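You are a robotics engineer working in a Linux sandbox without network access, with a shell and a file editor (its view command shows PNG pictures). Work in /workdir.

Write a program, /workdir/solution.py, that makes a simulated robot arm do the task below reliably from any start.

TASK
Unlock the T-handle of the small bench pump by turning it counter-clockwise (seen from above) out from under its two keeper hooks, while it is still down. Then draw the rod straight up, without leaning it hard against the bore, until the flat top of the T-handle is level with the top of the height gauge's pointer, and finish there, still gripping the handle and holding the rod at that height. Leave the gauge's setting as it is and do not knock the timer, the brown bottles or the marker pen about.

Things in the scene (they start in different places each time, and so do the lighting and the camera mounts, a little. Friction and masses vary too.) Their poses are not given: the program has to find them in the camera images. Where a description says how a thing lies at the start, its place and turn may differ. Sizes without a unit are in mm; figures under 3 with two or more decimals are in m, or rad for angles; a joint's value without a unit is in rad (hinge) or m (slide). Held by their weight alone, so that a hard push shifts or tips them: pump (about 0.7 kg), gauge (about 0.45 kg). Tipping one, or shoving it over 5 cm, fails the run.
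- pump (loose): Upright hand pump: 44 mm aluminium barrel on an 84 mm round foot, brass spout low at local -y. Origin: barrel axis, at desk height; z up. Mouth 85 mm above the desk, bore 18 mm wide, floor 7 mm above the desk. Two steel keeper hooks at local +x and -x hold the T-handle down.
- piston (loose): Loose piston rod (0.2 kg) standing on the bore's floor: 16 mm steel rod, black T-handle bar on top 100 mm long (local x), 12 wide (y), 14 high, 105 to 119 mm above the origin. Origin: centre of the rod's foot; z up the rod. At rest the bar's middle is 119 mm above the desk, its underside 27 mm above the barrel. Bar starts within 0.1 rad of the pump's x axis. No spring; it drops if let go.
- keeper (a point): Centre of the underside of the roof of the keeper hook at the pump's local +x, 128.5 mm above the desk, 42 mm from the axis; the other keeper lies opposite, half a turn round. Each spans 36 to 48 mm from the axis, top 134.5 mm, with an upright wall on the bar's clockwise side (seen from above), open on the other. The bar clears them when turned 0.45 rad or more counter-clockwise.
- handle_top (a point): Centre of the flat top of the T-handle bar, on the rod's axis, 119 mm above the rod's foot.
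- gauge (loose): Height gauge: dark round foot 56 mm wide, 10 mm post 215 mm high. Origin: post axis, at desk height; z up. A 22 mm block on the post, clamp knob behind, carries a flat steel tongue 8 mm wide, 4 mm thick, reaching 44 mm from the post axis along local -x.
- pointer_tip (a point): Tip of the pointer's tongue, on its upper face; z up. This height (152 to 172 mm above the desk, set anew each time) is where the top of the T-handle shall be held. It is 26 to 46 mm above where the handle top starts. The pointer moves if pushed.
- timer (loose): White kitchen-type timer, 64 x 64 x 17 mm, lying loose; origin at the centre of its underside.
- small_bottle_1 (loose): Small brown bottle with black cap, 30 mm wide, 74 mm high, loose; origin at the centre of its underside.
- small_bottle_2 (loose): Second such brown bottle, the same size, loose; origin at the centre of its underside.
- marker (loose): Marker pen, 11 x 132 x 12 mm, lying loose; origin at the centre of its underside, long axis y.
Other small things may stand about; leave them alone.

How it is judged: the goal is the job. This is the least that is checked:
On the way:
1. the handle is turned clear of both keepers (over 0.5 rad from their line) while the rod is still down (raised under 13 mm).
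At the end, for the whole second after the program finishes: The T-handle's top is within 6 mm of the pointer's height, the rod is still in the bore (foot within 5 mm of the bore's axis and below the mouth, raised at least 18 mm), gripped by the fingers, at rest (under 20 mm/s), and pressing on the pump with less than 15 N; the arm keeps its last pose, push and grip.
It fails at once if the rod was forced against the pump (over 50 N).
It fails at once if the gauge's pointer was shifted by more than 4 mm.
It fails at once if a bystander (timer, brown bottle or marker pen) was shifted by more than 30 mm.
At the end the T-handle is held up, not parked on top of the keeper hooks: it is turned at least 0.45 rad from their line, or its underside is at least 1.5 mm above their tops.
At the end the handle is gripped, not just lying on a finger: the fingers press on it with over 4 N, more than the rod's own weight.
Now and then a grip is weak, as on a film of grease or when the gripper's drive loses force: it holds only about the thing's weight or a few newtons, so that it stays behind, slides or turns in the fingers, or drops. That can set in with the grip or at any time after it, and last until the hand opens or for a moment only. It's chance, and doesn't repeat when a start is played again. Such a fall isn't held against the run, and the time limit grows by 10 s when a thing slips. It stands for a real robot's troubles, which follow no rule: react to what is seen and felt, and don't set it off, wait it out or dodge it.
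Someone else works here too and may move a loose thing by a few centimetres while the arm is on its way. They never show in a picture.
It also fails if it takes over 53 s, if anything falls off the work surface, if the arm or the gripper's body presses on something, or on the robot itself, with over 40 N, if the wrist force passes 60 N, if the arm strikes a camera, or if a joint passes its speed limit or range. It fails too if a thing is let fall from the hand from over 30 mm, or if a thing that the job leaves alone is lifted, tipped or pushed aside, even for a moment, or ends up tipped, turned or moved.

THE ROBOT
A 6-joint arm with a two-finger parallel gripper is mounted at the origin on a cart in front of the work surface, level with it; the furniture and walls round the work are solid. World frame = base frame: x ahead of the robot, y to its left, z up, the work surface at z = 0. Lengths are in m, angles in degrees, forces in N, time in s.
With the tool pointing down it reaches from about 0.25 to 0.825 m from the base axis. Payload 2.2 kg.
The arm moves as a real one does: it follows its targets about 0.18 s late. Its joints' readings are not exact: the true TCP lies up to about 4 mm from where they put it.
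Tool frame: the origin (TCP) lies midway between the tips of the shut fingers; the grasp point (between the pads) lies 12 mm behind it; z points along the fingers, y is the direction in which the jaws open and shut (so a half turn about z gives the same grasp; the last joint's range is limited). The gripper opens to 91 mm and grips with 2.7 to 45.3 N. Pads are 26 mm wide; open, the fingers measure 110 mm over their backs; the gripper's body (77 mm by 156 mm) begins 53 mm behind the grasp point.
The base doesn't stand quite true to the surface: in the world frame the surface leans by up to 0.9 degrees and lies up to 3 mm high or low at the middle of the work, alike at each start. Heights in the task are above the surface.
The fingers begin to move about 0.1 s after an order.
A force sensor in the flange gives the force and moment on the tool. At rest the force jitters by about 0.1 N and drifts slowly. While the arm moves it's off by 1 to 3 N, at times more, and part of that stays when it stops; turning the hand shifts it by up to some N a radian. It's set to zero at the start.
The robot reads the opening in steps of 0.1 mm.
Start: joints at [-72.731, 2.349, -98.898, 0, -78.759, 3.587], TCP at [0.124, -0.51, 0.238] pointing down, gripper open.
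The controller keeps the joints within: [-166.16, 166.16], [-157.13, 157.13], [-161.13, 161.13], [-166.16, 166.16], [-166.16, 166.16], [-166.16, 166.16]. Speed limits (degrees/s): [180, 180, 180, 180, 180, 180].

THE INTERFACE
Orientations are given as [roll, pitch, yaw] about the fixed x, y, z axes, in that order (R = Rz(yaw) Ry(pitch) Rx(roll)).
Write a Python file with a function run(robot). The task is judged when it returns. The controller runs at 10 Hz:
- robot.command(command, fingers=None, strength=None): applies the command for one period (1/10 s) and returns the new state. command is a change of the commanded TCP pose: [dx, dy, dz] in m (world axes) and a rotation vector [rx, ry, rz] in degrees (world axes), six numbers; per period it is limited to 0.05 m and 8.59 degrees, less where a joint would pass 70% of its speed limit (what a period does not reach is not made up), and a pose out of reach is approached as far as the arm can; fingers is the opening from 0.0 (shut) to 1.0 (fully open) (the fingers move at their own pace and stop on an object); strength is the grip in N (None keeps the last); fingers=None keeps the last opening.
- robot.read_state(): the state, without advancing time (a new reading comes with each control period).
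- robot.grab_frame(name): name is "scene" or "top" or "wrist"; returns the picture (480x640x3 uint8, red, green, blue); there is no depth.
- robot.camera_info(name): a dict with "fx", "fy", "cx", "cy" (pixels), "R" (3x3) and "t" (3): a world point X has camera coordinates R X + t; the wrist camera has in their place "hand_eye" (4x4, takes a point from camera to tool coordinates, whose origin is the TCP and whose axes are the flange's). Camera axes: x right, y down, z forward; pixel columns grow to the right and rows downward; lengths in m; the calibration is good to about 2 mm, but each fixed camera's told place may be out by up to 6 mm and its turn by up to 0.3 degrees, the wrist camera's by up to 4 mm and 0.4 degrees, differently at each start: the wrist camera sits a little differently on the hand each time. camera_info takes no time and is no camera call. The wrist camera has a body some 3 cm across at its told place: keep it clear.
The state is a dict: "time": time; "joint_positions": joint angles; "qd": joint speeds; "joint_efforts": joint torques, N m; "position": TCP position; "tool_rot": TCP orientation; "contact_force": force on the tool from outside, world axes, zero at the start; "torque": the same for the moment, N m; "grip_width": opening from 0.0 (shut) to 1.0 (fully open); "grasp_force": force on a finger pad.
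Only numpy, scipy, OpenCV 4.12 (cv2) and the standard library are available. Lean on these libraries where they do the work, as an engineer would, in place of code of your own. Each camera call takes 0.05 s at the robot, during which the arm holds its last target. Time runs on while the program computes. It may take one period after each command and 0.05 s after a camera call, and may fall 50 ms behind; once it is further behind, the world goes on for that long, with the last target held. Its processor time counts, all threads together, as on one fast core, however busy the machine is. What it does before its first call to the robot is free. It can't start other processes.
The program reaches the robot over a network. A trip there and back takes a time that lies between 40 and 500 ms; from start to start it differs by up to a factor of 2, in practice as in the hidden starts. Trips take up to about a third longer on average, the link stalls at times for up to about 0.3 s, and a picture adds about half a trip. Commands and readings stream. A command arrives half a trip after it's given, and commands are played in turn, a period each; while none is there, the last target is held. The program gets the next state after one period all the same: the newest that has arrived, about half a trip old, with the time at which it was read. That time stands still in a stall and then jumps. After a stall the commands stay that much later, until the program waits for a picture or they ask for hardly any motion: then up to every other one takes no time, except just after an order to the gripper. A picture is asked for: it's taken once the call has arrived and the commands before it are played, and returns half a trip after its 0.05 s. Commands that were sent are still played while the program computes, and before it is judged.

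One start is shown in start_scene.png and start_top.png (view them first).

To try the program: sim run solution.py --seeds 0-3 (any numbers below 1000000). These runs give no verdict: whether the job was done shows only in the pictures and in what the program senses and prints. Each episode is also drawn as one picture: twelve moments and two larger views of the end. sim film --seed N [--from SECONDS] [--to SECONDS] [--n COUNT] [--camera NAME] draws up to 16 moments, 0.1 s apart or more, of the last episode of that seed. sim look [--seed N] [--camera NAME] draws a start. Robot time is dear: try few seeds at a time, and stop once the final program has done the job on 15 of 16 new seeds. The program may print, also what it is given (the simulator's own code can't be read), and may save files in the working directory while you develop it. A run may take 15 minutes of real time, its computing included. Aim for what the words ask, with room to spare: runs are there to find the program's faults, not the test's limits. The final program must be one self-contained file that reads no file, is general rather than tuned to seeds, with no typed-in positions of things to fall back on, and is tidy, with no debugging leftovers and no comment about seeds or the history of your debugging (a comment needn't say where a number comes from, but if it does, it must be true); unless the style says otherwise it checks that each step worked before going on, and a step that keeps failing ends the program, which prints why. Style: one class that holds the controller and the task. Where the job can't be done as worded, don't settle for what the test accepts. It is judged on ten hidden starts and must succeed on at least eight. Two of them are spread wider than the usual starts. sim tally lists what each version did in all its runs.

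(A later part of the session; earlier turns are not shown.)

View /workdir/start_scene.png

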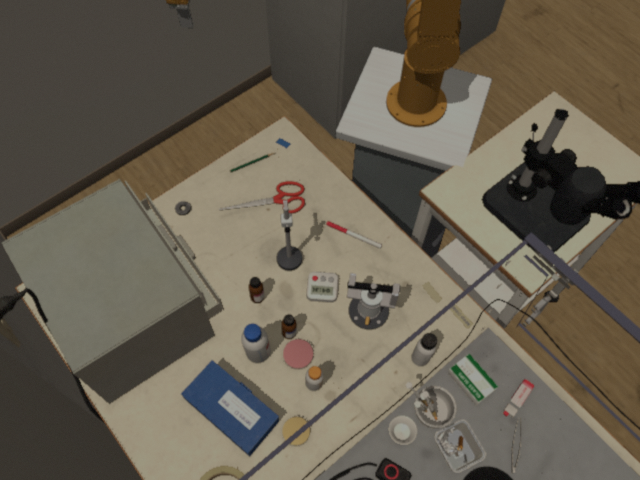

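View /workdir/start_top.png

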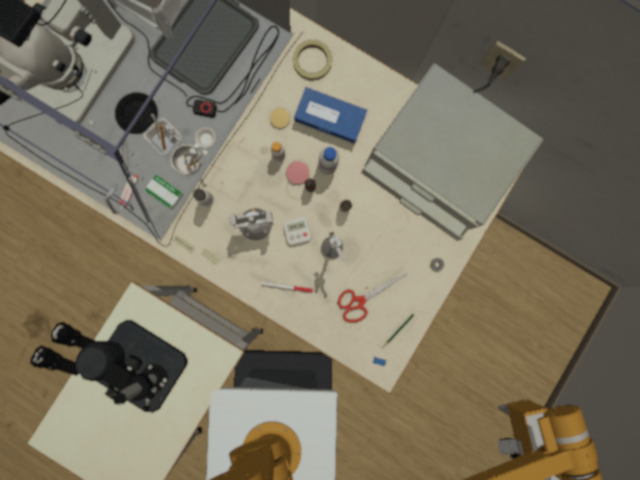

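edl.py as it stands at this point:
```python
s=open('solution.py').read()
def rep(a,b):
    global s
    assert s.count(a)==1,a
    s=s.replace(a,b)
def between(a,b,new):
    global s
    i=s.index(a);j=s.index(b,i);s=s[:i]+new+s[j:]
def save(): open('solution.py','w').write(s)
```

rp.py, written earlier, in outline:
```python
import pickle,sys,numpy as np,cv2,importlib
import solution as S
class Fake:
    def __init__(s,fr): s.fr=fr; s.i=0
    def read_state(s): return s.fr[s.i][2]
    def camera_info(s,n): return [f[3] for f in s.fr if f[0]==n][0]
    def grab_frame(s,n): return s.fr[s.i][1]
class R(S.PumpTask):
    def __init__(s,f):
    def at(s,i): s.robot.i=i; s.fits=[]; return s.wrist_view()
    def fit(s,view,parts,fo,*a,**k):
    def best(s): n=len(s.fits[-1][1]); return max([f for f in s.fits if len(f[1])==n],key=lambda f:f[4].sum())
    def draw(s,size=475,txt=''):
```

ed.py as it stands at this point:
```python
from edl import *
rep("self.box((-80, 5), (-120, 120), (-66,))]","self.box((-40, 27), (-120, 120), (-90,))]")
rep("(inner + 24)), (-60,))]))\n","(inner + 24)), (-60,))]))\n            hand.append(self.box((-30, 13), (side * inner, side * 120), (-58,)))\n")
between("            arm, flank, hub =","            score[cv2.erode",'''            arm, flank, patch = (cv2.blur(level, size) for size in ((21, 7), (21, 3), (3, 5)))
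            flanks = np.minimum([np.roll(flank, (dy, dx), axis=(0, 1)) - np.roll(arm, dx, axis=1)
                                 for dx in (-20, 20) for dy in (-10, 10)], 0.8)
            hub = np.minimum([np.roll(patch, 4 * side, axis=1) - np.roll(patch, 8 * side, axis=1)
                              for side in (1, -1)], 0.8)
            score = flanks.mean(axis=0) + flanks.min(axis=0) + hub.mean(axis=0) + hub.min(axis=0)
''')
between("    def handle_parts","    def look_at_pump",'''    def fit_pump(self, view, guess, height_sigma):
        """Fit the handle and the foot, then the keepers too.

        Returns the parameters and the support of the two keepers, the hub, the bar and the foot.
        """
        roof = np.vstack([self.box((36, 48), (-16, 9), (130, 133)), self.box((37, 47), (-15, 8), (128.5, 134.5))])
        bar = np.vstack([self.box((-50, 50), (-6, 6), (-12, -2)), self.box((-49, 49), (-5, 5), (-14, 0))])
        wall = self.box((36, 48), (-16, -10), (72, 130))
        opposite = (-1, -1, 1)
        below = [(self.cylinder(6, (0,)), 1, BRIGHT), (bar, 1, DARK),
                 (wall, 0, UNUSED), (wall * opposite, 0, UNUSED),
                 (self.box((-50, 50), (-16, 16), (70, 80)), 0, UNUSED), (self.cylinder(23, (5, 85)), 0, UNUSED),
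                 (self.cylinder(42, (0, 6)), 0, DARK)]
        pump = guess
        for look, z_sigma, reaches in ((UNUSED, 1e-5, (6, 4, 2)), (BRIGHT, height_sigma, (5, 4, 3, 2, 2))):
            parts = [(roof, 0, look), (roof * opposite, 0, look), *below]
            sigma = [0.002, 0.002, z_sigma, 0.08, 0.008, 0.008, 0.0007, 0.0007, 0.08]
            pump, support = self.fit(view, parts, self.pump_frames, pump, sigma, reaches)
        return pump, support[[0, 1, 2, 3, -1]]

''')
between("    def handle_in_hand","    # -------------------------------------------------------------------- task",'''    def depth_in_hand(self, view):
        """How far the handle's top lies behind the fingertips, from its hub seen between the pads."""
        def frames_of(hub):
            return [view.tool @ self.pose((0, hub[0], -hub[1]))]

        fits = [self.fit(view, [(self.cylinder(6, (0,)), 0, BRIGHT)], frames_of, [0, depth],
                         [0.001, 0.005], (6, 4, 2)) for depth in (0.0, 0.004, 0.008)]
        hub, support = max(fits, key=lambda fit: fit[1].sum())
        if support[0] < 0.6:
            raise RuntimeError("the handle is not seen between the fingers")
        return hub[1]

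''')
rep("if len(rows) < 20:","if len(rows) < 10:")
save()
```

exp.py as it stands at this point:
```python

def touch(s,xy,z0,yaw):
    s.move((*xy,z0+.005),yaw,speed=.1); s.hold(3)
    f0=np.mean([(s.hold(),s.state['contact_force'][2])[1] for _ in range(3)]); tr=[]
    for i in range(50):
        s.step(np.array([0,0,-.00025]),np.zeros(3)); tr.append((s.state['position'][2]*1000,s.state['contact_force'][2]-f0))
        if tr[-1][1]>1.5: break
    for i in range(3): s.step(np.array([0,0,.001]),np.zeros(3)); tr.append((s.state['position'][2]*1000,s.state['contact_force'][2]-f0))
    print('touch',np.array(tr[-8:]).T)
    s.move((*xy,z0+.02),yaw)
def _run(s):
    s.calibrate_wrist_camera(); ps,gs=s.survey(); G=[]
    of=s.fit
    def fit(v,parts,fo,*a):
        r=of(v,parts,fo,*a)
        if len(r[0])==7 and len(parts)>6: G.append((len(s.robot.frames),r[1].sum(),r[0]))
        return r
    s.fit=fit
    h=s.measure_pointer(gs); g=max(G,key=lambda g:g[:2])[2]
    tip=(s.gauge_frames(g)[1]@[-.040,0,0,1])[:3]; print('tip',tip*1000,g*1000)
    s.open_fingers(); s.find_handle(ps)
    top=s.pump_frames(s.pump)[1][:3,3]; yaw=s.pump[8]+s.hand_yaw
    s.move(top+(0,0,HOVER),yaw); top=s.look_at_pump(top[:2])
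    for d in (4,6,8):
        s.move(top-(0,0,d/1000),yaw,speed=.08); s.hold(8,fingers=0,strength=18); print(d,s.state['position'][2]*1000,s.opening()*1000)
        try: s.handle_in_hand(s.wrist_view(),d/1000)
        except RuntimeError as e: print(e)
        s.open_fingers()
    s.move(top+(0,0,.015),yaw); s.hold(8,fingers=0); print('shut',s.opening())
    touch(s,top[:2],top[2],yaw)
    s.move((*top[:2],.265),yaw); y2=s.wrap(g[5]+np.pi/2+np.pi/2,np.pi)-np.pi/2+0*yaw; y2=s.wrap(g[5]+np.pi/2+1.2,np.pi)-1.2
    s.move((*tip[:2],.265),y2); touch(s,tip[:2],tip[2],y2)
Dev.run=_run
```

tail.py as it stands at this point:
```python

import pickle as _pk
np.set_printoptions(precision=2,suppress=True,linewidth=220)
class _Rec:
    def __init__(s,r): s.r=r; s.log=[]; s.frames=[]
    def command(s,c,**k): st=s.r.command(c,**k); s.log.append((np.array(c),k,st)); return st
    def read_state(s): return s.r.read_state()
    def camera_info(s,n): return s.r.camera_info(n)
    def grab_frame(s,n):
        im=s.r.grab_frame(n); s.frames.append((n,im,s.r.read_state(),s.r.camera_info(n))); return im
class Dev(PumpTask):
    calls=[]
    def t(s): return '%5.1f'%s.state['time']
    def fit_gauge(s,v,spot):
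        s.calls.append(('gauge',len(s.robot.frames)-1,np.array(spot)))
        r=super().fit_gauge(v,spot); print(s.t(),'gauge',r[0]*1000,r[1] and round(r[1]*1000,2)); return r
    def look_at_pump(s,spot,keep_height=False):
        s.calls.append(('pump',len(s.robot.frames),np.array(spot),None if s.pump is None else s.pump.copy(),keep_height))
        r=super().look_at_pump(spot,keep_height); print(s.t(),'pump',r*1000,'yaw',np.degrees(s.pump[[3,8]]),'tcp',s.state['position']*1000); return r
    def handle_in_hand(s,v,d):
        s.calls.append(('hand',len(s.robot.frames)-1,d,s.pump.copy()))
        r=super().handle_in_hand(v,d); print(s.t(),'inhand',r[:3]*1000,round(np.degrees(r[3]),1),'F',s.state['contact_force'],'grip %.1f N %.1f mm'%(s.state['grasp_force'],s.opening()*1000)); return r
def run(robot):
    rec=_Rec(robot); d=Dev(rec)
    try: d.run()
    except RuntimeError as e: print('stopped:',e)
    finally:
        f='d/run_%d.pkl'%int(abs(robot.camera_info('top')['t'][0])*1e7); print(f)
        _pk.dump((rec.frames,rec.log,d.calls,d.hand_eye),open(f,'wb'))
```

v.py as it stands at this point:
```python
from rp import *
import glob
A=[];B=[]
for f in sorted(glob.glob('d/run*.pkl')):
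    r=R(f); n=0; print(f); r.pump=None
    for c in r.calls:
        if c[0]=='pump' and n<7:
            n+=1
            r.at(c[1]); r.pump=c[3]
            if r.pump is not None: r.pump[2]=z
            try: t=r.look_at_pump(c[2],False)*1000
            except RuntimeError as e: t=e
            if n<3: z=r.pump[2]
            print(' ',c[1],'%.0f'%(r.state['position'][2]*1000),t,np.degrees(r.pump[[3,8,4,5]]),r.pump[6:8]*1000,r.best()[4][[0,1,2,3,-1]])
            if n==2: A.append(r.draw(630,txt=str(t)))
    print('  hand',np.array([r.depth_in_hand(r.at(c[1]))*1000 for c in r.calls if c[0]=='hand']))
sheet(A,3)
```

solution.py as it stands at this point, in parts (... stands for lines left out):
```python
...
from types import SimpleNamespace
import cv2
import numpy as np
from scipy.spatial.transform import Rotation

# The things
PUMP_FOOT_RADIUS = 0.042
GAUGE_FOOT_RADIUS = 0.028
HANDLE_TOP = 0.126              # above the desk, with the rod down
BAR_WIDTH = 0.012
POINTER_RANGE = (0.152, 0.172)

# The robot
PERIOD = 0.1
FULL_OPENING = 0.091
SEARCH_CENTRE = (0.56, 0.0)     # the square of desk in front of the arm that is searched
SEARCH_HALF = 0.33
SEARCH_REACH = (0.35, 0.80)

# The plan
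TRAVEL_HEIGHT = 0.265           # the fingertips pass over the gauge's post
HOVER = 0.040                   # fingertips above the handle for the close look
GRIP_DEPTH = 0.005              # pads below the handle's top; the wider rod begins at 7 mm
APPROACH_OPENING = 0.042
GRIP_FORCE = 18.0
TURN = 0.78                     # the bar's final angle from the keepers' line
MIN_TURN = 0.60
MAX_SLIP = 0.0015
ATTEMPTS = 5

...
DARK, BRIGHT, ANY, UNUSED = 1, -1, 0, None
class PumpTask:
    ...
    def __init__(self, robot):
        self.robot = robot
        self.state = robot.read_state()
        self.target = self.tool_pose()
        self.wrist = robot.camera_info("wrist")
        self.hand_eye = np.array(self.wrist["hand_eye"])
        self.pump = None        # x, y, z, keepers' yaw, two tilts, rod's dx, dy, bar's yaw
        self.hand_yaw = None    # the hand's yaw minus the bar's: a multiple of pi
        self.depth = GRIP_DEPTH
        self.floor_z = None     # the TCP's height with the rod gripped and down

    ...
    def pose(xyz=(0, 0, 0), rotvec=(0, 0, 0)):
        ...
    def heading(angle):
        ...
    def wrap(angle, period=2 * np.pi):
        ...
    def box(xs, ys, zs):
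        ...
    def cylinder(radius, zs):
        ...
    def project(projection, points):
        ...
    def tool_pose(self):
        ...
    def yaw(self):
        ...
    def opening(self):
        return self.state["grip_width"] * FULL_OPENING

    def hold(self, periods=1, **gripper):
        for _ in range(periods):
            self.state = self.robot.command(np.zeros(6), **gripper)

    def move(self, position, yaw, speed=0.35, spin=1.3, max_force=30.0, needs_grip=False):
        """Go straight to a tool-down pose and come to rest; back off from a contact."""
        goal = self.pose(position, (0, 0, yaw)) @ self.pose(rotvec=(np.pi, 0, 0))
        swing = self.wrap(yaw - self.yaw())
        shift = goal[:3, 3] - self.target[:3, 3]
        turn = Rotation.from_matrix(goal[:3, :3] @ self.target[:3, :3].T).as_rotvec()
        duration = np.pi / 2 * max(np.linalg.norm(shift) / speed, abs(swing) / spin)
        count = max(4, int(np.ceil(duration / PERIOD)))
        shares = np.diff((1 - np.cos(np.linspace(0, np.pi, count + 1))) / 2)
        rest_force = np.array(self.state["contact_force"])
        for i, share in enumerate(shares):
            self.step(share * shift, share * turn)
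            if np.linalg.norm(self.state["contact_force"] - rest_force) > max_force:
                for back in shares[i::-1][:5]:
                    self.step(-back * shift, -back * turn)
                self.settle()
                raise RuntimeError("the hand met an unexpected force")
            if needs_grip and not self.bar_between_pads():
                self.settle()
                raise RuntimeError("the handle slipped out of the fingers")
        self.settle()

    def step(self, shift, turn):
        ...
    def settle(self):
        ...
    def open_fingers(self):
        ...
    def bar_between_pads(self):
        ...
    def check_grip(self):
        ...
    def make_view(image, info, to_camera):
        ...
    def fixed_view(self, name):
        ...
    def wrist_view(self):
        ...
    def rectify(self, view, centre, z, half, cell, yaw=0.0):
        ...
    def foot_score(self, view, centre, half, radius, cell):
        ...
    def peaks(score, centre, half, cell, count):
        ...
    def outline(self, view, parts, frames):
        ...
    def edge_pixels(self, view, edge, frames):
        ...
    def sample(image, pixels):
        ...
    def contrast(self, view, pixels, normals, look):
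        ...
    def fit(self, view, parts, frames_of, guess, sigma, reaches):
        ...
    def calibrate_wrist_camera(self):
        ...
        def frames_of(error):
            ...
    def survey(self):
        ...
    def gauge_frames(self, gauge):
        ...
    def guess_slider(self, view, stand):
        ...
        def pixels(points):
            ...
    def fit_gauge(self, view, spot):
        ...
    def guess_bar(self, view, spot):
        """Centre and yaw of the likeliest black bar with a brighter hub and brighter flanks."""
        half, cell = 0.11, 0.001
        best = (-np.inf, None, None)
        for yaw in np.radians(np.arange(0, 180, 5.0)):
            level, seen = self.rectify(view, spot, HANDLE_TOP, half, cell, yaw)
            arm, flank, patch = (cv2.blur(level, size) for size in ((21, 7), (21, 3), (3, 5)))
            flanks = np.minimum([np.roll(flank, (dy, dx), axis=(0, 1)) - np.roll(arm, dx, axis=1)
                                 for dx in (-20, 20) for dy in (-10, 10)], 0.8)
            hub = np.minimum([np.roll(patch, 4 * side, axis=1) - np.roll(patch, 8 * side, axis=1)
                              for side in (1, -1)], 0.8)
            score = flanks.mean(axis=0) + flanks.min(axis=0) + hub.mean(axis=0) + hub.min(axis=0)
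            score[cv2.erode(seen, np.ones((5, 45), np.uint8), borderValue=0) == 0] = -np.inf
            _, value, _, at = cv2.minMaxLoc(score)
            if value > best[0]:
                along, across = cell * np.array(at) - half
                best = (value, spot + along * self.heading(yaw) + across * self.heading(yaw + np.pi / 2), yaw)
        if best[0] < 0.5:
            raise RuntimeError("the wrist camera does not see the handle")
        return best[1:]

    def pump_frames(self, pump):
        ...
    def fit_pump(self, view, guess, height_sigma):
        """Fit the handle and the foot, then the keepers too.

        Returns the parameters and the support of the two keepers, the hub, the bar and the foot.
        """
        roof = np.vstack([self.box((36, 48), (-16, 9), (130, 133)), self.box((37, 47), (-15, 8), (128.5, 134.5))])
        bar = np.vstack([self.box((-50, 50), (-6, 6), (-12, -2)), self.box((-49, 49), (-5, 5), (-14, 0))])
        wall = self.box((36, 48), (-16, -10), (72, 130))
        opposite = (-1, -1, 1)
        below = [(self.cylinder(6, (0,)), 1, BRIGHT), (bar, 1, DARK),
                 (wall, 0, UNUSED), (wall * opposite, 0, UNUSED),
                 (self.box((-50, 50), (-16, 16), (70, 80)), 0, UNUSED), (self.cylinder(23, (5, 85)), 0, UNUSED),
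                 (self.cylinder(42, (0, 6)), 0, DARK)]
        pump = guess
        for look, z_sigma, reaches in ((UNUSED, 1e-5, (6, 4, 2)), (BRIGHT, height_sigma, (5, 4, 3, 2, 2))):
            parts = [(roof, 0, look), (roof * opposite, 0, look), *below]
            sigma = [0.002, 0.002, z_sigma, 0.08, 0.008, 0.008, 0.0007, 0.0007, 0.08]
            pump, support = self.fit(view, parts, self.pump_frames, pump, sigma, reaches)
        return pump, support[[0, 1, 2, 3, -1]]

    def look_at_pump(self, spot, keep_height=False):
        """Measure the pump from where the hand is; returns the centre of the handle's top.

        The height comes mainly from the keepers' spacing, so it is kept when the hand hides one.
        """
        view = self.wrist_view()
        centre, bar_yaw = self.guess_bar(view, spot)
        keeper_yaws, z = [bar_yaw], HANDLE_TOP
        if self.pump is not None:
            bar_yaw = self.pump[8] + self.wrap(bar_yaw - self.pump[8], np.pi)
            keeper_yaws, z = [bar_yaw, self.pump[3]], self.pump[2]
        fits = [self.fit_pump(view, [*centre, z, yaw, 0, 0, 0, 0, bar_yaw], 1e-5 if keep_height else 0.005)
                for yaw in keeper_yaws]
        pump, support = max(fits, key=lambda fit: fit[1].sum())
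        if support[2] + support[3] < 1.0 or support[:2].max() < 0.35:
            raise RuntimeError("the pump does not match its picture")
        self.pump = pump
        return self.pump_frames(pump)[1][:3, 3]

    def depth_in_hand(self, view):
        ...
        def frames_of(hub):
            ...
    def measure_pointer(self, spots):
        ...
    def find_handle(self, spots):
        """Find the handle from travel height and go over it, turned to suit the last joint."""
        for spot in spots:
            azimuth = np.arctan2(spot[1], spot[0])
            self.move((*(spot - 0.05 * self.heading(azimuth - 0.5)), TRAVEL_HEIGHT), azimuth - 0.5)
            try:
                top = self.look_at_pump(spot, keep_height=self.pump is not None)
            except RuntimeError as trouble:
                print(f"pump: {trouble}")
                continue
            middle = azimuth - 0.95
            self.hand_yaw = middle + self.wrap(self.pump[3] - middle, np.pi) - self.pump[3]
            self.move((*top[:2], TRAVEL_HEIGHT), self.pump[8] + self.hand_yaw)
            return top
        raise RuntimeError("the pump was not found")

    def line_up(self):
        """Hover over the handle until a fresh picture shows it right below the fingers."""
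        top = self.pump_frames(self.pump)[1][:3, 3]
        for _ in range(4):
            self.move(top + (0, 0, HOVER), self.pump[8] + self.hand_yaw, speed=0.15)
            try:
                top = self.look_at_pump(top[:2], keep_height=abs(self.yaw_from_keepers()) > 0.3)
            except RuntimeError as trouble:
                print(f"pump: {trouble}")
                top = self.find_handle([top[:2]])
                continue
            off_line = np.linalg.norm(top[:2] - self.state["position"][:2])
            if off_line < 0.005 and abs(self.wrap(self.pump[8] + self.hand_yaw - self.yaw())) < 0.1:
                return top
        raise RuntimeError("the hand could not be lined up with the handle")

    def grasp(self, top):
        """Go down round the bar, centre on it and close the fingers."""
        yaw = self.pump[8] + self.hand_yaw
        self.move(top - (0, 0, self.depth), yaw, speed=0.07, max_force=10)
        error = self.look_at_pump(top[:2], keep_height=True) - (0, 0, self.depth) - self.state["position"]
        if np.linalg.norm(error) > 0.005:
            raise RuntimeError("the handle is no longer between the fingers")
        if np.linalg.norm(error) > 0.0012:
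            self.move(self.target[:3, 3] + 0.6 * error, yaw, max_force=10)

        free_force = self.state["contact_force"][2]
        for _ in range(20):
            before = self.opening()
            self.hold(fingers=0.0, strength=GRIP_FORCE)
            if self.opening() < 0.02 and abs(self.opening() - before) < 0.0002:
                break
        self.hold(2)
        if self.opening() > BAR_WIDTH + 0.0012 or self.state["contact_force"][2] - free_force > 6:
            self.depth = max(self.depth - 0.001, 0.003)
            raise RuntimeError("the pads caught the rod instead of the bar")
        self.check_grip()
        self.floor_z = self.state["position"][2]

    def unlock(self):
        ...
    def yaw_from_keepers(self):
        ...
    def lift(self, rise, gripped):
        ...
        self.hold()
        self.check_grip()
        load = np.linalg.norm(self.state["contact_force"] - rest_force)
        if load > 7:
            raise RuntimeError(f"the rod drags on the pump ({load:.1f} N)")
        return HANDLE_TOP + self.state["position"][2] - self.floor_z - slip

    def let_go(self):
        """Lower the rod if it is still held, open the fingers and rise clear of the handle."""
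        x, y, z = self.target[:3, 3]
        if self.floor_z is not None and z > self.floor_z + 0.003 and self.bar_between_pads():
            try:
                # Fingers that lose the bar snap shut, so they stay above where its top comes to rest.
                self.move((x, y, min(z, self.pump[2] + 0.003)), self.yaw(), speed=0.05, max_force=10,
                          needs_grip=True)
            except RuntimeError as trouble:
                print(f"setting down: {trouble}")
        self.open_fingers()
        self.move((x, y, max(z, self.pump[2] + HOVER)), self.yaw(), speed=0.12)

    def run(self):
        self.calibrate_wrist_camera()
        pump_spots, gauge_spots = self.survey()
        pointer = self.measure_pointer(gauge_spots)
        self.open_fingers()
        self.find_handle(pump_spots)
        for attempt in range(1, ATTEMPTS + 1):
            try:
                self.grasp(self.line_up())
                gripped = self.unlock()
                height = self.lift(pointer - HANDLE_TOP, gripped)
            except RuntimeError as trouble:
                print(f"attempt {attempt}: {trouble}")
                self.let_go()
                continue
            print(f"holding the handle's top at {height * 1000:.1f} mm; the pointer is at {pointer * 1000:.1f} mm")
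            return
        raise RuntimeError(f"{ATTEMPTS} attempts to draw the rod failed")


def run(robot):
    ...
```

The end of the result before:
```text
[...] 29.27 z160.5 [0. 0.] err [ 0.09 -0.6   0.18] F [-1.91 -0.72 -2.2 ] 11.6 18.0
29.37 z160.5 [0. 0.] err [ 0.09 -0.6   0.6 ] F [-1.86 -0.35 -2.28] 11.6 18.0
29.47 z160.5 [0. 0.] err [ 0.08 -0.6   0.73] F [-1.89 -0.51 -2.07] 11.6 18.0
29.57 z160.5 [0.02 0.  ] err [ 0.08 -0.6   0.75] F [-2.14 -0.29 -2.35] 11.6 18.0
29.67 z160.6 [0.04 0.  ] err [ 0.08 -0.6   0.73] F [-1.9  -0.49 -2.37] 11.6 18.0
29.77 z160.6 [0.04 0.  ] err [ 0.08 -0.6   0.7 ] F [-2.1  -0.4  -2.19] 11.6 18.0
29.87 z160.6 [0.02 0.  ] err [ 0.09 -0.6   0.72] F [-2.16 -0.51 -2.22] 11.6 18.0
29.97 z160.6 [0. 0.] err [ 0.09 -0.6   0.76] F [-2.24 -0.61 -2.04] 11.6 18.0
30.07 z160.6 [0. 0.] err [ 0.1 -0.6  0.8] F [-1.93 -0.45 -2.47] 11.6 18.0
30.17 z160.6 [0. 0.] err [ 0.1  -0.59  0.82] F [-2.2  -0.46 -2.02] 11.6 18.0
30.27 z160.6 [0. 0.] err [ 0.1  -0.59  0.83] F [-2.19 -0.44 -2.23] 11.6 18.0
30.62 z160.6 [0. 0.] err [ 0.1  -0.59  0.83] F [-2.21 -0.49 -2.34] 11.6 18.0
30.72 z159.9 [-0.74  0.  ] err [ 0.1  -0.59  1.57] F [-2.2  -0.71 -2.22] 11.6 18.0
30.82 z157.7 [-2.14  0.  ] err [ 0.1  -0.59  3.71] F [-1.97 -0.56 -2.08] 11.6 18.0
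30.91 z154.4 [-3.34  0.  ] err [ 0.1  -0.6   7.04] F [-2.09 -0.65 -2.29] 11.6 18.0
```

```bash
cd /workdir; cat > ed.py <<'E'
from edl import *
rep("self.cylinder(42, (0, 6))","self.cylinder(41.7, (0, 6))")
rep("self.box((36, 48), (-16, 9), (130, 133)), self.box((37, 47), (-15, 8), (128.5, 134.5))","self.box((36, 48), (-16, 9), (130, 133)), self.box((37, 47), (-15, 8), (128.5, 134.5))")
rep("APPROACH_OPENING = 0.042","APPROACH_OPENING = 0.032        # narrow enough to pass the keepers with the bar turned\nEASE = 0.001                    # takes the rod's foot off the floor while it is turned")
rep("FULL_OPENING = 0.091\n","FULL_OPENING = 0.091\nTIP_LEAD = 0.0024               # the fingertips touch this much before the pads' lower edges\n")
rep("        self.depth = GRIP_DEPTH\n","        self.felt = False       # whether the handle's height in self.pump comes from a touch\n")
rep('''def look_at_pump(self, spot, keep_height=False):
        """Measure the pump from where the hand is; returns the centre of the handle's top.

        The height comes mainly from the keepers' spacing, so it is kept when the hand hides one.
        """''','''def look_at_pump(self, spot):
        """Measure the pump from where the hand is; returns the centre of the handle's top."""''')
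rep("1e-5 if keep_height else 0.005","1e-5 if self.felt else 0.005")
rep("look_at_pump(spot, keep_height=self.pump is not None)","look_at_pump(spot)")
rep("look_at_pump(top[:2], keep_height=abs(self.yaw_from_keepers()) > 0.3)","look_at_pump(top[:2])")
rep("support[2] + support[3] < 1.0 or support[:2].max() < 0.35","support[2] + support[3] < 1.0 or support[4] < 0.5")
between("    def grasp(self","    def let_go",'''    def feel_top(self, top):
        """Touch the handle lightly with shut fingers; returns the height of its top."""
        self.hold(fingers=0.0, strength=GRIP_FORCE)
        self.move(top + (0, 0, TIP_LEAD + 0.004), self.pump[8] + self.hand_yaw, speed=0.06, max_force=10)
        free_force = self.mean_force()[2]
        for _ in range(35):
            self.step(np.array([0, 0, -0.00035]), np.zeros(3))
            if self.state["contact_force"][2] - free_force > 2.5:
                break
        else:
            raise RuntimeError("the fingertips did not meet the handle")
        height = self.state["position"][2] - TIP_LEAD
        for _ in range(3):
            self.step(np.array([0, 0, 0.0015]), np.zeros(3))
        self.hold()
        self.open_fingers()
        return height

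    def grasp(self, top):
        """Go down round the bar, centre on it and close the fingers; returns the free hand's force."""
        yaw = self.pump[8] + self.hand_yaw
        lag = self.state["position"] - self.target[:3, 3]
        if not self.felt:
            self.pump[2] = top[2] = self.feel_top(top)
            self.felt = True
        self.move(top - (0, 0, GRIP_DEPTH) - lag, yaw, speed=0.06, max_force=10)
        error = self.look_at_pump(top[:2]) - (0, 0, GRIP_DEPTH) - self.state["position"]
        if np.linalg.norm(error) > 0.005:
            raise RuntimeError("the handle is no longer between the fingers")
        if np.linalg.norm(error) > 0.0012:
            self.move(self.target[:3, 3] + 0.7 * error, yaw, max_force=10)

        free_force = self.mean_force()
        for _ in range(20):
            before = self.opening()
            self.hold(fingers=0.0, strength=GRIP_FORCE)
            if self.opening() < 0.02 and abs(self.opening() - before) < 0.0002:
                break
        if self.mean_force()[2] - free_force[2] > 8 or not self.bar_between_pads():
            self.felt = False
            raise RuntimeError("the pads did not close on the bar")
        self.check_grip()
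        self.floor_z = self.state["position"][2]
        return free_force

    def unlock(self):
        """Turn the bar clear of the keepers with the rod down; returns the handle's depth in the hand."""
        if self.yaw_from_keepers() < MIN_TURN + 0.08:
            self.move(self.target[:3, 3] + (0, 0, EASE), self.pump[3] + TURN + self.hand_yaw, spin=0.8,
                      max_force=25, needs_grip=True)
        self.pump[8] = self.pump[3] + self.yaw_from_keepers()
        view = self.wrist_view()
        self.check_grip()
        depth = self.depth_in_hand(view)
        pump, support = self.fit_pump(view, self.pump, 1e-5)
        if support[:2].max() < 0.15 or pump[8] - pump[3] < MIN_TURN:
            raise RuntimeError("the bar is not seen clear of the keepers")
        return depth

    def yaw_from_keepers(self):
        return self.wrap(self.yaw() - self.hand_yaw - self.pump[3])

    def lift(self, pointer, depth, free_force):
        """Draw the handle's top up to the pointer and check the hold; returns the height reached."""
        side_force = self.state["contact_force"][:2]
        for _ in range(2):
            short = self.floor_z + pointer - HANDLE_TOP - self.state["position"][2]
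            if abs(short) > 0.001:
                self.move(self.target[:3, 3] + (0, 0, short), self.yaw(), speed=0.03, max_force=18,
                          needs_grip=True)
        slip = depth - self.depth_in_hand(self.wrist_view())
        if abs(slip) > MAX_SLIP:
            raise RuntimeError(f"the handle slid {slip * 1000:.1f} mm in the fingers")
        self.hold()
        self.check_grip()
        load = np.linalg.norm(self.state["contact_force"] - (*side_force, free_force[2] - ROD_WEIGHT))
        if load > 6:
            raise RuntimeError(f"the rod drags on the pump ({load:.1f} N)")
        return HANDLE_TOP + self.state["position"][2] - self.floor_z - slip

''')
rep("BAR_WIDTH = 0.012\n","BAR_WIDTH = 0.012\nROD_WEIGHT = 2.0\n")
rep("    def move(self",'''    def mean_force(self):
        readings = []
        for _ in range(2):
            self.hold()
            readings.append(self.state["contact_force"])
        return np.mean(readings, axis=0)

    def move(self''')
between("                self.grasp(self.line_up())","            except",'''                free_force = self.grasp(self.line_up())
                height = self.lift(pointer, self.unlock(), free_force)
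''')
save()
t=open('tail.py').read()
t=t.replace("def look_at_pump(s,spot,keep_height=False):","def look_at_pump(s,spot):").replace("look_at_pump(spot,keep_height)","look_at_pump(spot)").replace("keep_height))","s.felt))")
i=t.index("    def handle_in_hand");j=t.index("def run(robot)")
t=t[:i]+'''    def depth_in_hand(s,v):
        s.calls.append(('hand',len(s.robot.frames)-1,0,s.pump.copy()))
        r=super().depth_in_hand(v); print(s.t(),'inhand %.2f'%(r*1000),'z %.1f'%(s.state['position'][2]*1000),'F',s.state['contact_force'],'grip %.1f N %.1f mm'%(s.state['grasp_force'],s.opening()*1000)); return r
    def feel_top(s,t):
        r=super().feel_top(t); print(s.t(),'felt %.2f'%(r*1000)); return r
'''+t[j:]
open('tail.py','w').write(t)
E
python3 ed.py
cat > v.py <<'E'
from rp import *
import glob
A=[];B=[]
for f in sorted(glob.glob('d/run*.pkl')):
    r=R(f); n=0; print(f); r.pump=None
    for c in r.calls:
        if c[0]=='pump' and n<7:
            n+=1
            r.at(c[1]); r.pump=c[3]; r.felt=n>2
            if r.pump is not None: r.pump[2]=z
            try: t=r.look_at_pump(c[2])*1000
            except RuntimeError as e: t=e; A.append(r.draw(630,txt=str(t)))
            if n<3: z=r.pump[2]
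            if n<4 or len(t.args if isinstance(t,Exception) else ''):print(' ',c[1],'%.0f'%(r.state['position'][2]*1000),t,np.degrees(r.pump[[3,8,4,5]]),r.pump[6:8]*1000,r.best()[4][[0,1,2,3,-1]])
        if c[0]=='hand' and '681018' not in f:
            v=r.at(c[1])
            if r.state['position'][2]<.13:
                p=c[3].copy();p[2]=z; q,s=r.fit_pump(v,p,1e-5); print('   turned',np.degrees(q[[3,8]]),s)
                if len(B)<4: B.append(r.draw(630))
sheet(A+B,3)
E
python3 v.py
```

View /workdir/m.png

```text
d/run_562514.pkl
  5 266 [545.84  46.02 126.85] [65.   63.63 -0.11 -0.35] [-0.22  0.75] [0.48 0.34 0.97 0.91 0.96]
  6 167 [546.09  46.37 127.5 ] [63.34 63.2  -0.42 -0.37] [0.45 0.16] [0.58 0.41 0.81 0.72 0.98]
  7 122 [546.22  46.51 127.5 ] [61.9  63.22 -0.23 -0.03] [-0.21  0.71] [0.   0.42 0.62 0.7  0.98]
   turned [ 60.77 107.14] [0.   0.39 1.   0.9  0.92]
   turned [ 62.38 106.39] [0.   0.37 1.   0.88 0.92]
d/run_616984.pkl
  5 266 [536.7  161.82 123.21] [58.68 61.68 -0.36 -0.88] [0.41 0.25] [0.47 0.46 0.76 0.91 0.96]
  6 167 [537.03 159.88 125.91] [58.23 61.79 -0.14 -0.38] [-0.34 -0.22] [0.7  0.15 0.81 0.93 1.  ]
  7 117 the pump does not match its picture [57.87 61.72 -0.3  -0.4 ] [ 0.04 -0.13] [0.6  0.   0.16 0.29 0.99]
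d/run_645315.pkl
  5 266 [668.7   77.84 128.4 ] [60.73 62.95 -0.73 -0.1 ] [-0.4  -0.62] [0.41 0.4  0.84 0.96 0.99]
  6 169 [669.12  78.28 126.87] [61.41 62.83 -0.27 -0.07] [-0.36  0.41] [0.36 0.49 0.76 0.84 1.  ]
  7 120 [669.22  78.49 126.87] [61.59 62.78 -0.35 -0.04] [-0.33  0.5 ] [0.   0.57 0.75 0.82 1.  ]
   turned [ 59.86 106.61] [0.   0.44 1.   0.87 0.95]
   turned [ 61.54 107.22] [0.   0.42 1.   0.86 0.93]
   turned [ 64.87 105.7 ] [0.   0.45 1.   0.84 0.96]
d/run_653358.pkl
  5 265 [ 452.98 -100.97  127.72] [75.1  76.82 -0.19 -0.58] [0.35 0.54] [0.44 0.44 0.81 0.96 1.  ]
  6 167 [ 453.41 -100.04  126.6 ] [74.05 76.8  -0.58 -0.46] [0.44 0.29] [0.4  0.33 0.81 0.86 1.  ]
  7 121 [453.54 -99.83 126.6 ] [75.78 76.61 -0.59 -0.03] [-0.48  0.5 ] [0.   0.46 0.75 0.67 1.  ]
   turned [ 74.93 120.01] [0.   0.42 1.   0.85 0.91]
   turned [ 74.47 120.15] [0.   0.4  1.   0.84 0.92]
   turned [ 74.49 120.24] [0.   0.4  1.   0.82 0.93]
d/run_681018.pkl
  5 266 [542.43 -70.79 127.84] [122.49 121.58  -0.31  -0.3 ] [-0.06  0.12] [0.16 0.6  0.9  0.91 0.99]
  6 168 [542.2  -70.72 127.04] [120.92 121.43  -0.61  -0.29] [-0.46  0.04] [0.2  0.42 0.86 0.87 0.99]
```

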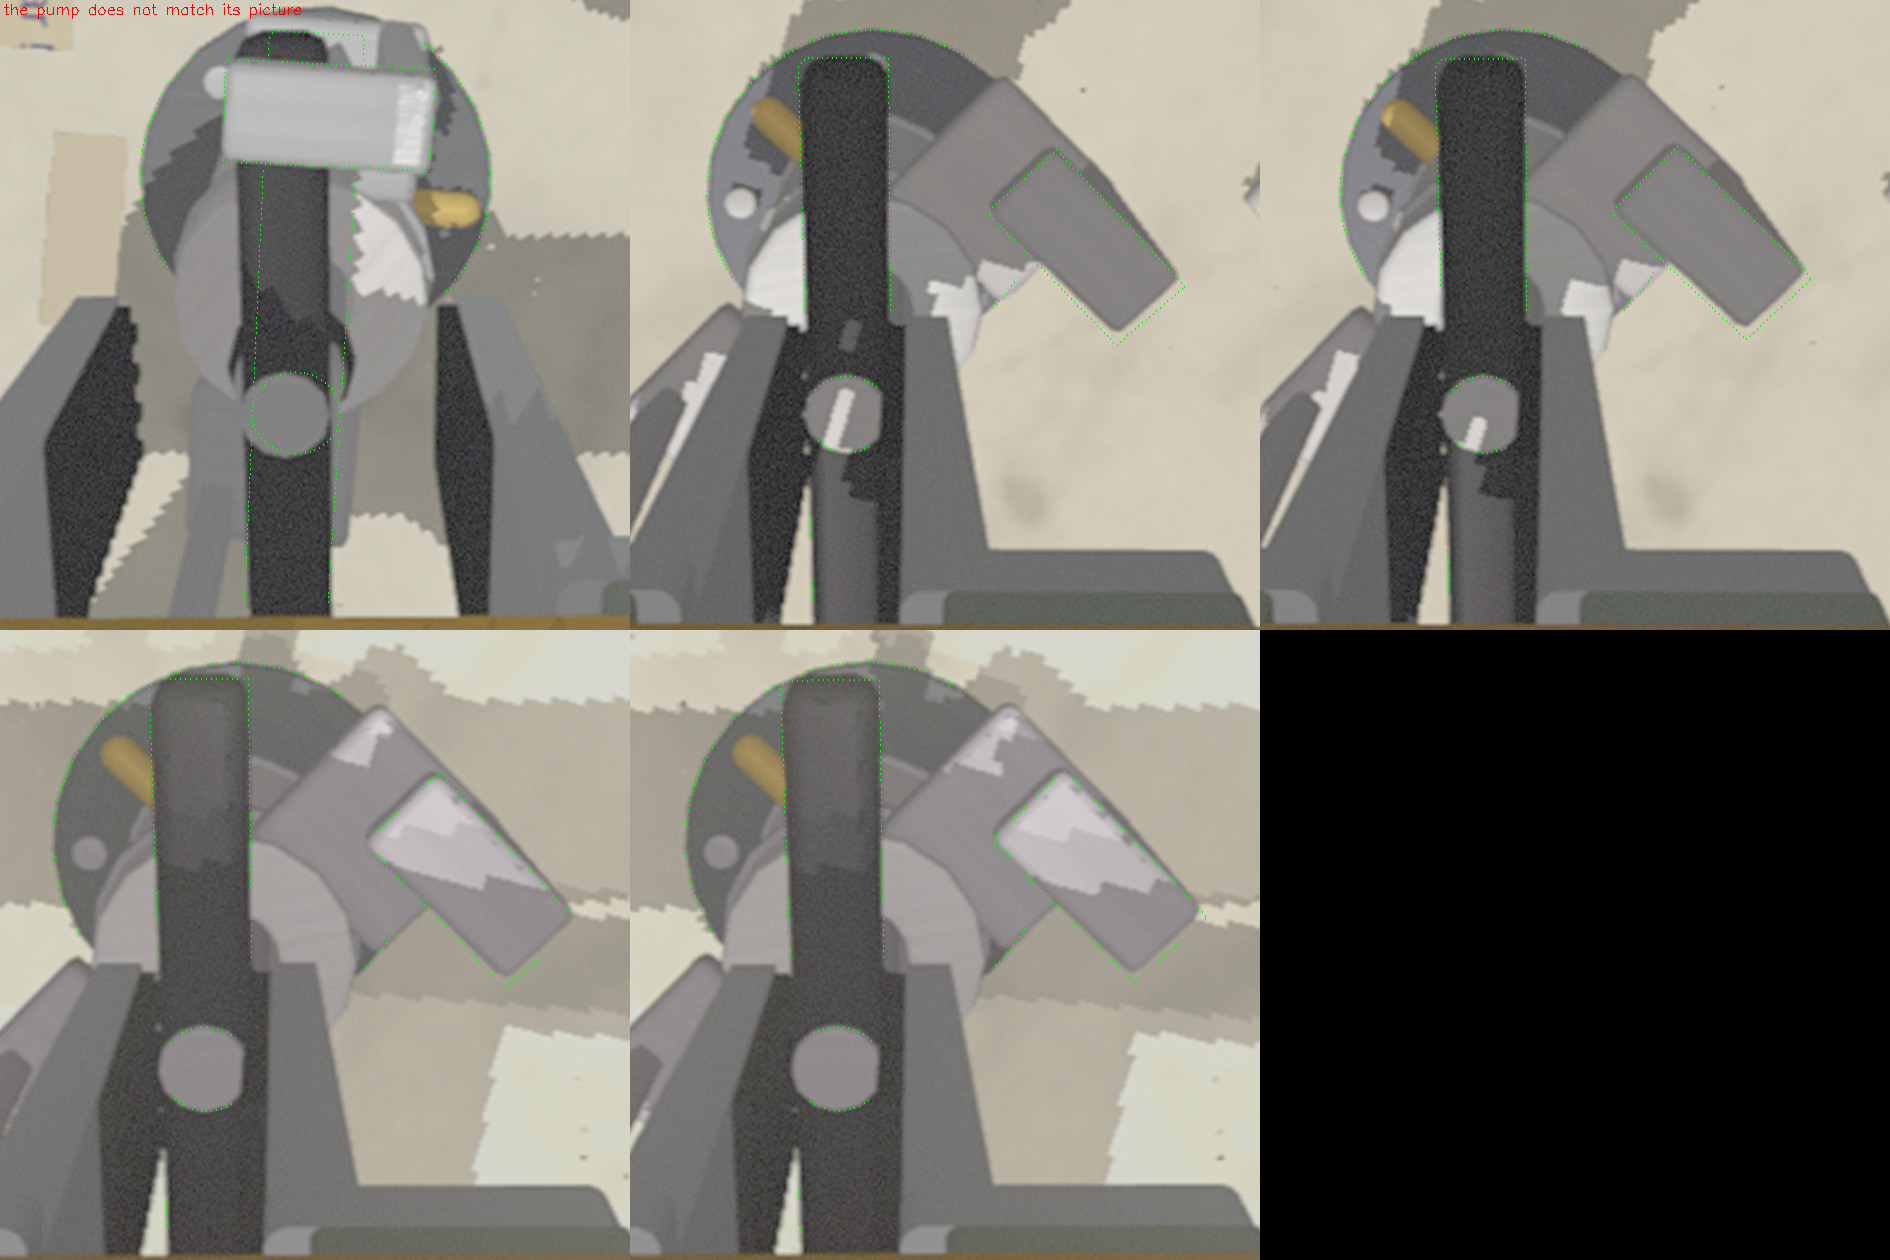

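```bash
cd /workdir; cat > ed.py <<'E'
from edl import *
between("            arm, flank, patch =","            score = flanks",'''            arm, flank, patch = (cv2.blur(level, size) for size in ((21, 11), (21, 3), (3, 7)))
            flanks = np.tanh([np.roll(flank, (dy, dx), axis=(0, 1)) - np.roll(arm, dx, axis=1)
                              for dx in (-20, 20) for dy in (-8, 8)])
            hub = np.tanh([np.roll(patch, 4 * side, axis=1) - np.roll(patch, 8 * side, axis=1)
                           for side in (1, -1)])
''')
rep("((UNUSED, 1e-5, (6, 4, 2)), (BRIGHT, height_sigma, (5, 4, 3, 2, 2)))","((UNUSED, 1e-5, (8, 6, 4, 2)), (BRIGHT, height_sigma, (5, 4, 3)),\n                                       (ANY, height_sigma, (3, 2)))")
rep("(36, 48), (-16, 9), (130, 133)), self.box((37, 47), (-15, 8),","(36, 48), (-15, 9), (130, 133)), self.box((37, 47), (-14, 8),")
rep("(36, 48), (-16, -10)","(36, 48), (-15, -10)")
between("        keeper_yaws, z =","        pump, support = max",'''        z = HANDLE_TOP if self.pump is None else self.pump[2]
        guesses = [[*centre, z, bar_yaw, 0, 0, 0, 0, bar_yaw]]
        if self.pump is not None:
            bar_yaw = self.pump[8] + self.wrap(bar_yaw - self.pump[8], np.pi)
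            guesses = [[*centre, z, yaw, 0, 0, 0, 0, bar_yaw] for yaw in (bar_yaw, self.pump[3])] + [self.pump]
        fits = [self.fit_pump(view, guess, 1e-5 if self.felt else 0.005) for guess in guesses]
''')
rep("support[:2].max() < 0.15","support[:2].max() < 0.3")
rep("        if best[0] < 0.5:","        self.bar_score=best[0]\n        if best[0] < 0.5:")
save()
E
python3 ed.py; sed -i "s/r.best()\[4\]\[\[0,1,2,3,-1\]\])/r.best()[4][[0,1,2,3,-1]],r.bar_score)/" v.py; python3 v.py; sed -i '/bar_score/d' solution.py;  cat solution.py tail.py > dev.py; sim run dev.py --seeds 6-9
```

```text
d/run_562514.pkl
  5 266 [545.89  46.02 127.78] [63.14 63.63 -0.31 -0.45] [0.04 0.34] [0.75 0.73 0.97 0.97 0.97] 2.9319992065429688
  6 167 [546.04  46.3  127.88] [62.83 63.14 -0.33 -0.29] [0.23 0.29] [0.86 0.73 0.83 0.69 0.96] 2.8538715839385986
  7 122 [546.11  46.34 127.88] [61.97 63.15 -0.24 -0.05] [-0.25  0.58] [0.   0.72 0.53 0.64 0.95] 2.9354326725006104
   turned [ 61.96 107.15] [0.   0.73 1.   0.89 0.92]
   turned [ 63.05 106.39] [0.   0.73 1.   0.86 0.9 ]
d/run_616984.pkl
  5 266 [537.04 161.18 126.57] [57.76 61.58 -0.35 -0.58] [ 0.12 -0.1 ] [0.72 0.97 0.72 0.87 0.99] 2.7649242877960205
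  6 167 [537.18 160.1  126.74] [57.54 61.76 -0.18 -0.42] [-0.16 -0.15] [0.76 0.72 0.76 0.92 0.99] 2.9544484615325928
  7 117 [537.27 159.8  126.74] [57.52 61.67 -0.32 -0.61] [ 0.15 -0.49] [0.75 0.   0.82 0.86 0.97] 2.9599385261535645
d/run_645315.pkl
  5 266 [668.65  77.68 128.93] [63.98 62.99 -0.2   0.1 ] [-0.83  0.46] [0.69 0.61 0.84 0.94 0.97] 2.894697666168213
  6 169 [669.11  78.27 126.94] [62.13 62.82 -0.43 -0.34] [0.22 0.09] [0.74 0.73 0.73 0.83 1.  ] 2.4232635498046875
  7 120 [669.2   78.46 126.94] [61.85 62.76 -0.39 -0.16] [-0.08  0.37] [0.   0.59 0.75 0.83 0.99] 2.332599639892578
   turned [ 61.17 106.62] [0.   0.88 1.   0.87 0.95]
   turned [ 61.73 107.23] [0.   0.8  1.   0.86 0.94]
   turned [ 65.23 105.71] [0.   0.86 1.   0.84 0.96]
d/run_653358.pkl
  5 265 [ 452.99 -100.96  127.77] [75.3  76.84 -0.22 -0.6 ] [0.4  0.49] [0.67 0.85 0.81 0.96 1.  ] 3.0832622051239014
  6 167 [ 453.41 -100.04  126.64] [75.25 76.81 -0.55 -0.16] [-0.22  0.35] [0.76 0.69 0.81 0.86 1.  ] 3.1037700176239014
  7 121 [453.53 -99.85 126.64] [75.43 76.65 -0.62 -0.27] [0.03 0.42] [0.   0.58 0.75 0.8  1.  ] 2.322624683380127
   turned [ 73.46 120.03] [0.   0.77 1.   0.85 0.94]
   turned [ 74.25 120.16] [0.   0.7  1.   0.86 0.93]
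   turned [ 74.49 120.25] [0.   0.78 1.   0.82 0.94]
d/run_681018.pkl
  5 266 [542.43 -70.86 128.27] [121.14 121.59  -0.36  -0.27] [-0.14  0.  ] [0.75 0.8  0.9  0.91 1.  ] 2.1879348754882812
  6 168 [542.33 -71.04 127.94] [121.55 121.38  -0.43  -0.35] [-0.25  0.2 ] [0.78 0.62 0.83 0.8  0.99] 3.0299949645996094
seed 6: ran (34.23 s, 1.07 s of it while the program computed)
  peaks (forces smoothed over 0.04 s; joint_speed as a share of its limit): {'wrist_N': 27.34, 'joint_speed': 0.39}
  printed:
      3.9 gauge [467.2  -72.77] 172.23
      5.9 gauge [465.97 -70.98] None
      7.4 gauge [466.3  -70.31] 171.9
      9.9 pump [500.43  25.61 128.64] yaw [81.89 79.64] tcp [456.93  43.36 265.77]
     14.0 pump [500.43  25.84 126.98] yaw [82.11 79.44] tcp [500.6   25.09 169.6 ]
     19.1 felt 126.08
     20.1 pump [511.33  24.24 126.08] yaw [81.59 79.1 ] tcp [501.2   26.07 121.37]
    attempt 1: the handle is no longer between the fingers
     22.7 pump [505.51  23.75 126.08] yaw [81.76 79.43] tcp [511.41  23.76 166.98]
     23.9 pump [505.34  23.88 126.08] yaw [82.28 79.41] tcp [505.59  23.07 167.03]
     26.0 pump [505.5   24.03 126.08] yaw [80.21 79.4 ] tcp [505.4   24.11 121.06]
     29.5 inhand 4.69 z 120.9 F [-4.63 -0.37  1.75] grip 18.3 N 11.8 mm
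     32.7 inhand 4.01 z 168.0 F [-2.63  0.53 -2.  ] grip 18.0 N 11.8 mm
    holding the handle's top at 172.4 mm; the pointer is at 172.1 mm
    d/run_950300.pkl
seed 7: ran (27.41 s, 0.47 s of it while the program computed)
  peaks (forces smoothed over 0.04 s; joint_speed as a share of its limit): {'wrist_N': 6.33, 'joint_speed': 0.37}
  printed:
      4.5 gauge [633.27  99.48] 161.36
      6.5 gauge [630.84 100.79] None
      7.9 gauge [631.44 102.11] 159.84
     10.5 pump [ 594.56 -227.49  129.71] yaw [71.73 71.35] tcp [ 559.81 -189.77  265.77]
     14.3 pump [ 594.74 -226.98  128.92] yaw [72.09 71.09] tcp [ 594.73 -227.99  170.83]
     19.1 felt 128.04
     20.2 pump [ 594.51 -226.67  128.04] yaw [71.81 71.07] tcp [ 594.66 -227.02  123.13]
     23.5 inhand 5.21 z 122.8 F [-1.13 -0.16  1.21] grip 18.3 N 11.8 mm
     25.9 inhand 4.82 z 158.3 F [-0.9   0.99 -1.93] grip 18.0 N 11.8 mm
    holding the handle's top at 161.2 mm; the pointer is at 160.6 mm
    d/run_903359.pkl
seed 8: ran (23.9 s, 0.36 s of it while the program computed)
  peaks (forces smoothed over 0.04 s; joint_speed as a share of its limit): {'wrist_N': 29.6, 'joint_speed': 0.36}
  printed:
      4.2 gauge [ 563.22 -116.01] 154.48
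      6.4 gauge [ 561.64 -114.62] 155.38
      9.5 pump [506.29 155.49 126.82] yaw [109.85 109.73] tcp [463.66 160.15 265.78]
     13.2 pump [506.03 155.91 126.28] yaw [110.5  109.18] tcp [506.52 155.03 167.87]
     18.1 felt 125.37
    attempt 1: the arm did not reach its target
    stopped: the hand met an unexpected force
    d/run_690457.pkl
seed 9: ran (24.6 s, 0.28 s of it while the program computed)
  peaks (forces smoothed over 0.04 s; joint_speed as a share of its limit): {'wrist_N': 41.54, 'joint_speed': 0.34}
  printed:
      4.3 gauge [520.43  -7.87] 167.67
      6.4 gauge [518.61  -8.05] 169.04
      8.8 pump [ 519.06 -113.07  129.01] yaw [109.06 107.32] tcp [484.18 -79.74 265.84]
     12.2 pump [ 518.44 -112.44  127.95] yaw [109.23 107.19] tcp [ 519.18 -113.63  169.96]
     17.1 felt 126.99
    attempt 1: the arm did not reach its target
    stopped: the arm did not reach its target
    d/run_610646.pkl
seed 6 drawn, picture: /workdir/pics/film_27_6.png
seed 7 drawn, picture: /workdir/pics/film_27_7.png
seed 8 drawn, picture: /workdir/pics/film_27_8.png
seed 9 drawn, picture: /workdir/pics/film_27_9.png
4 run
```

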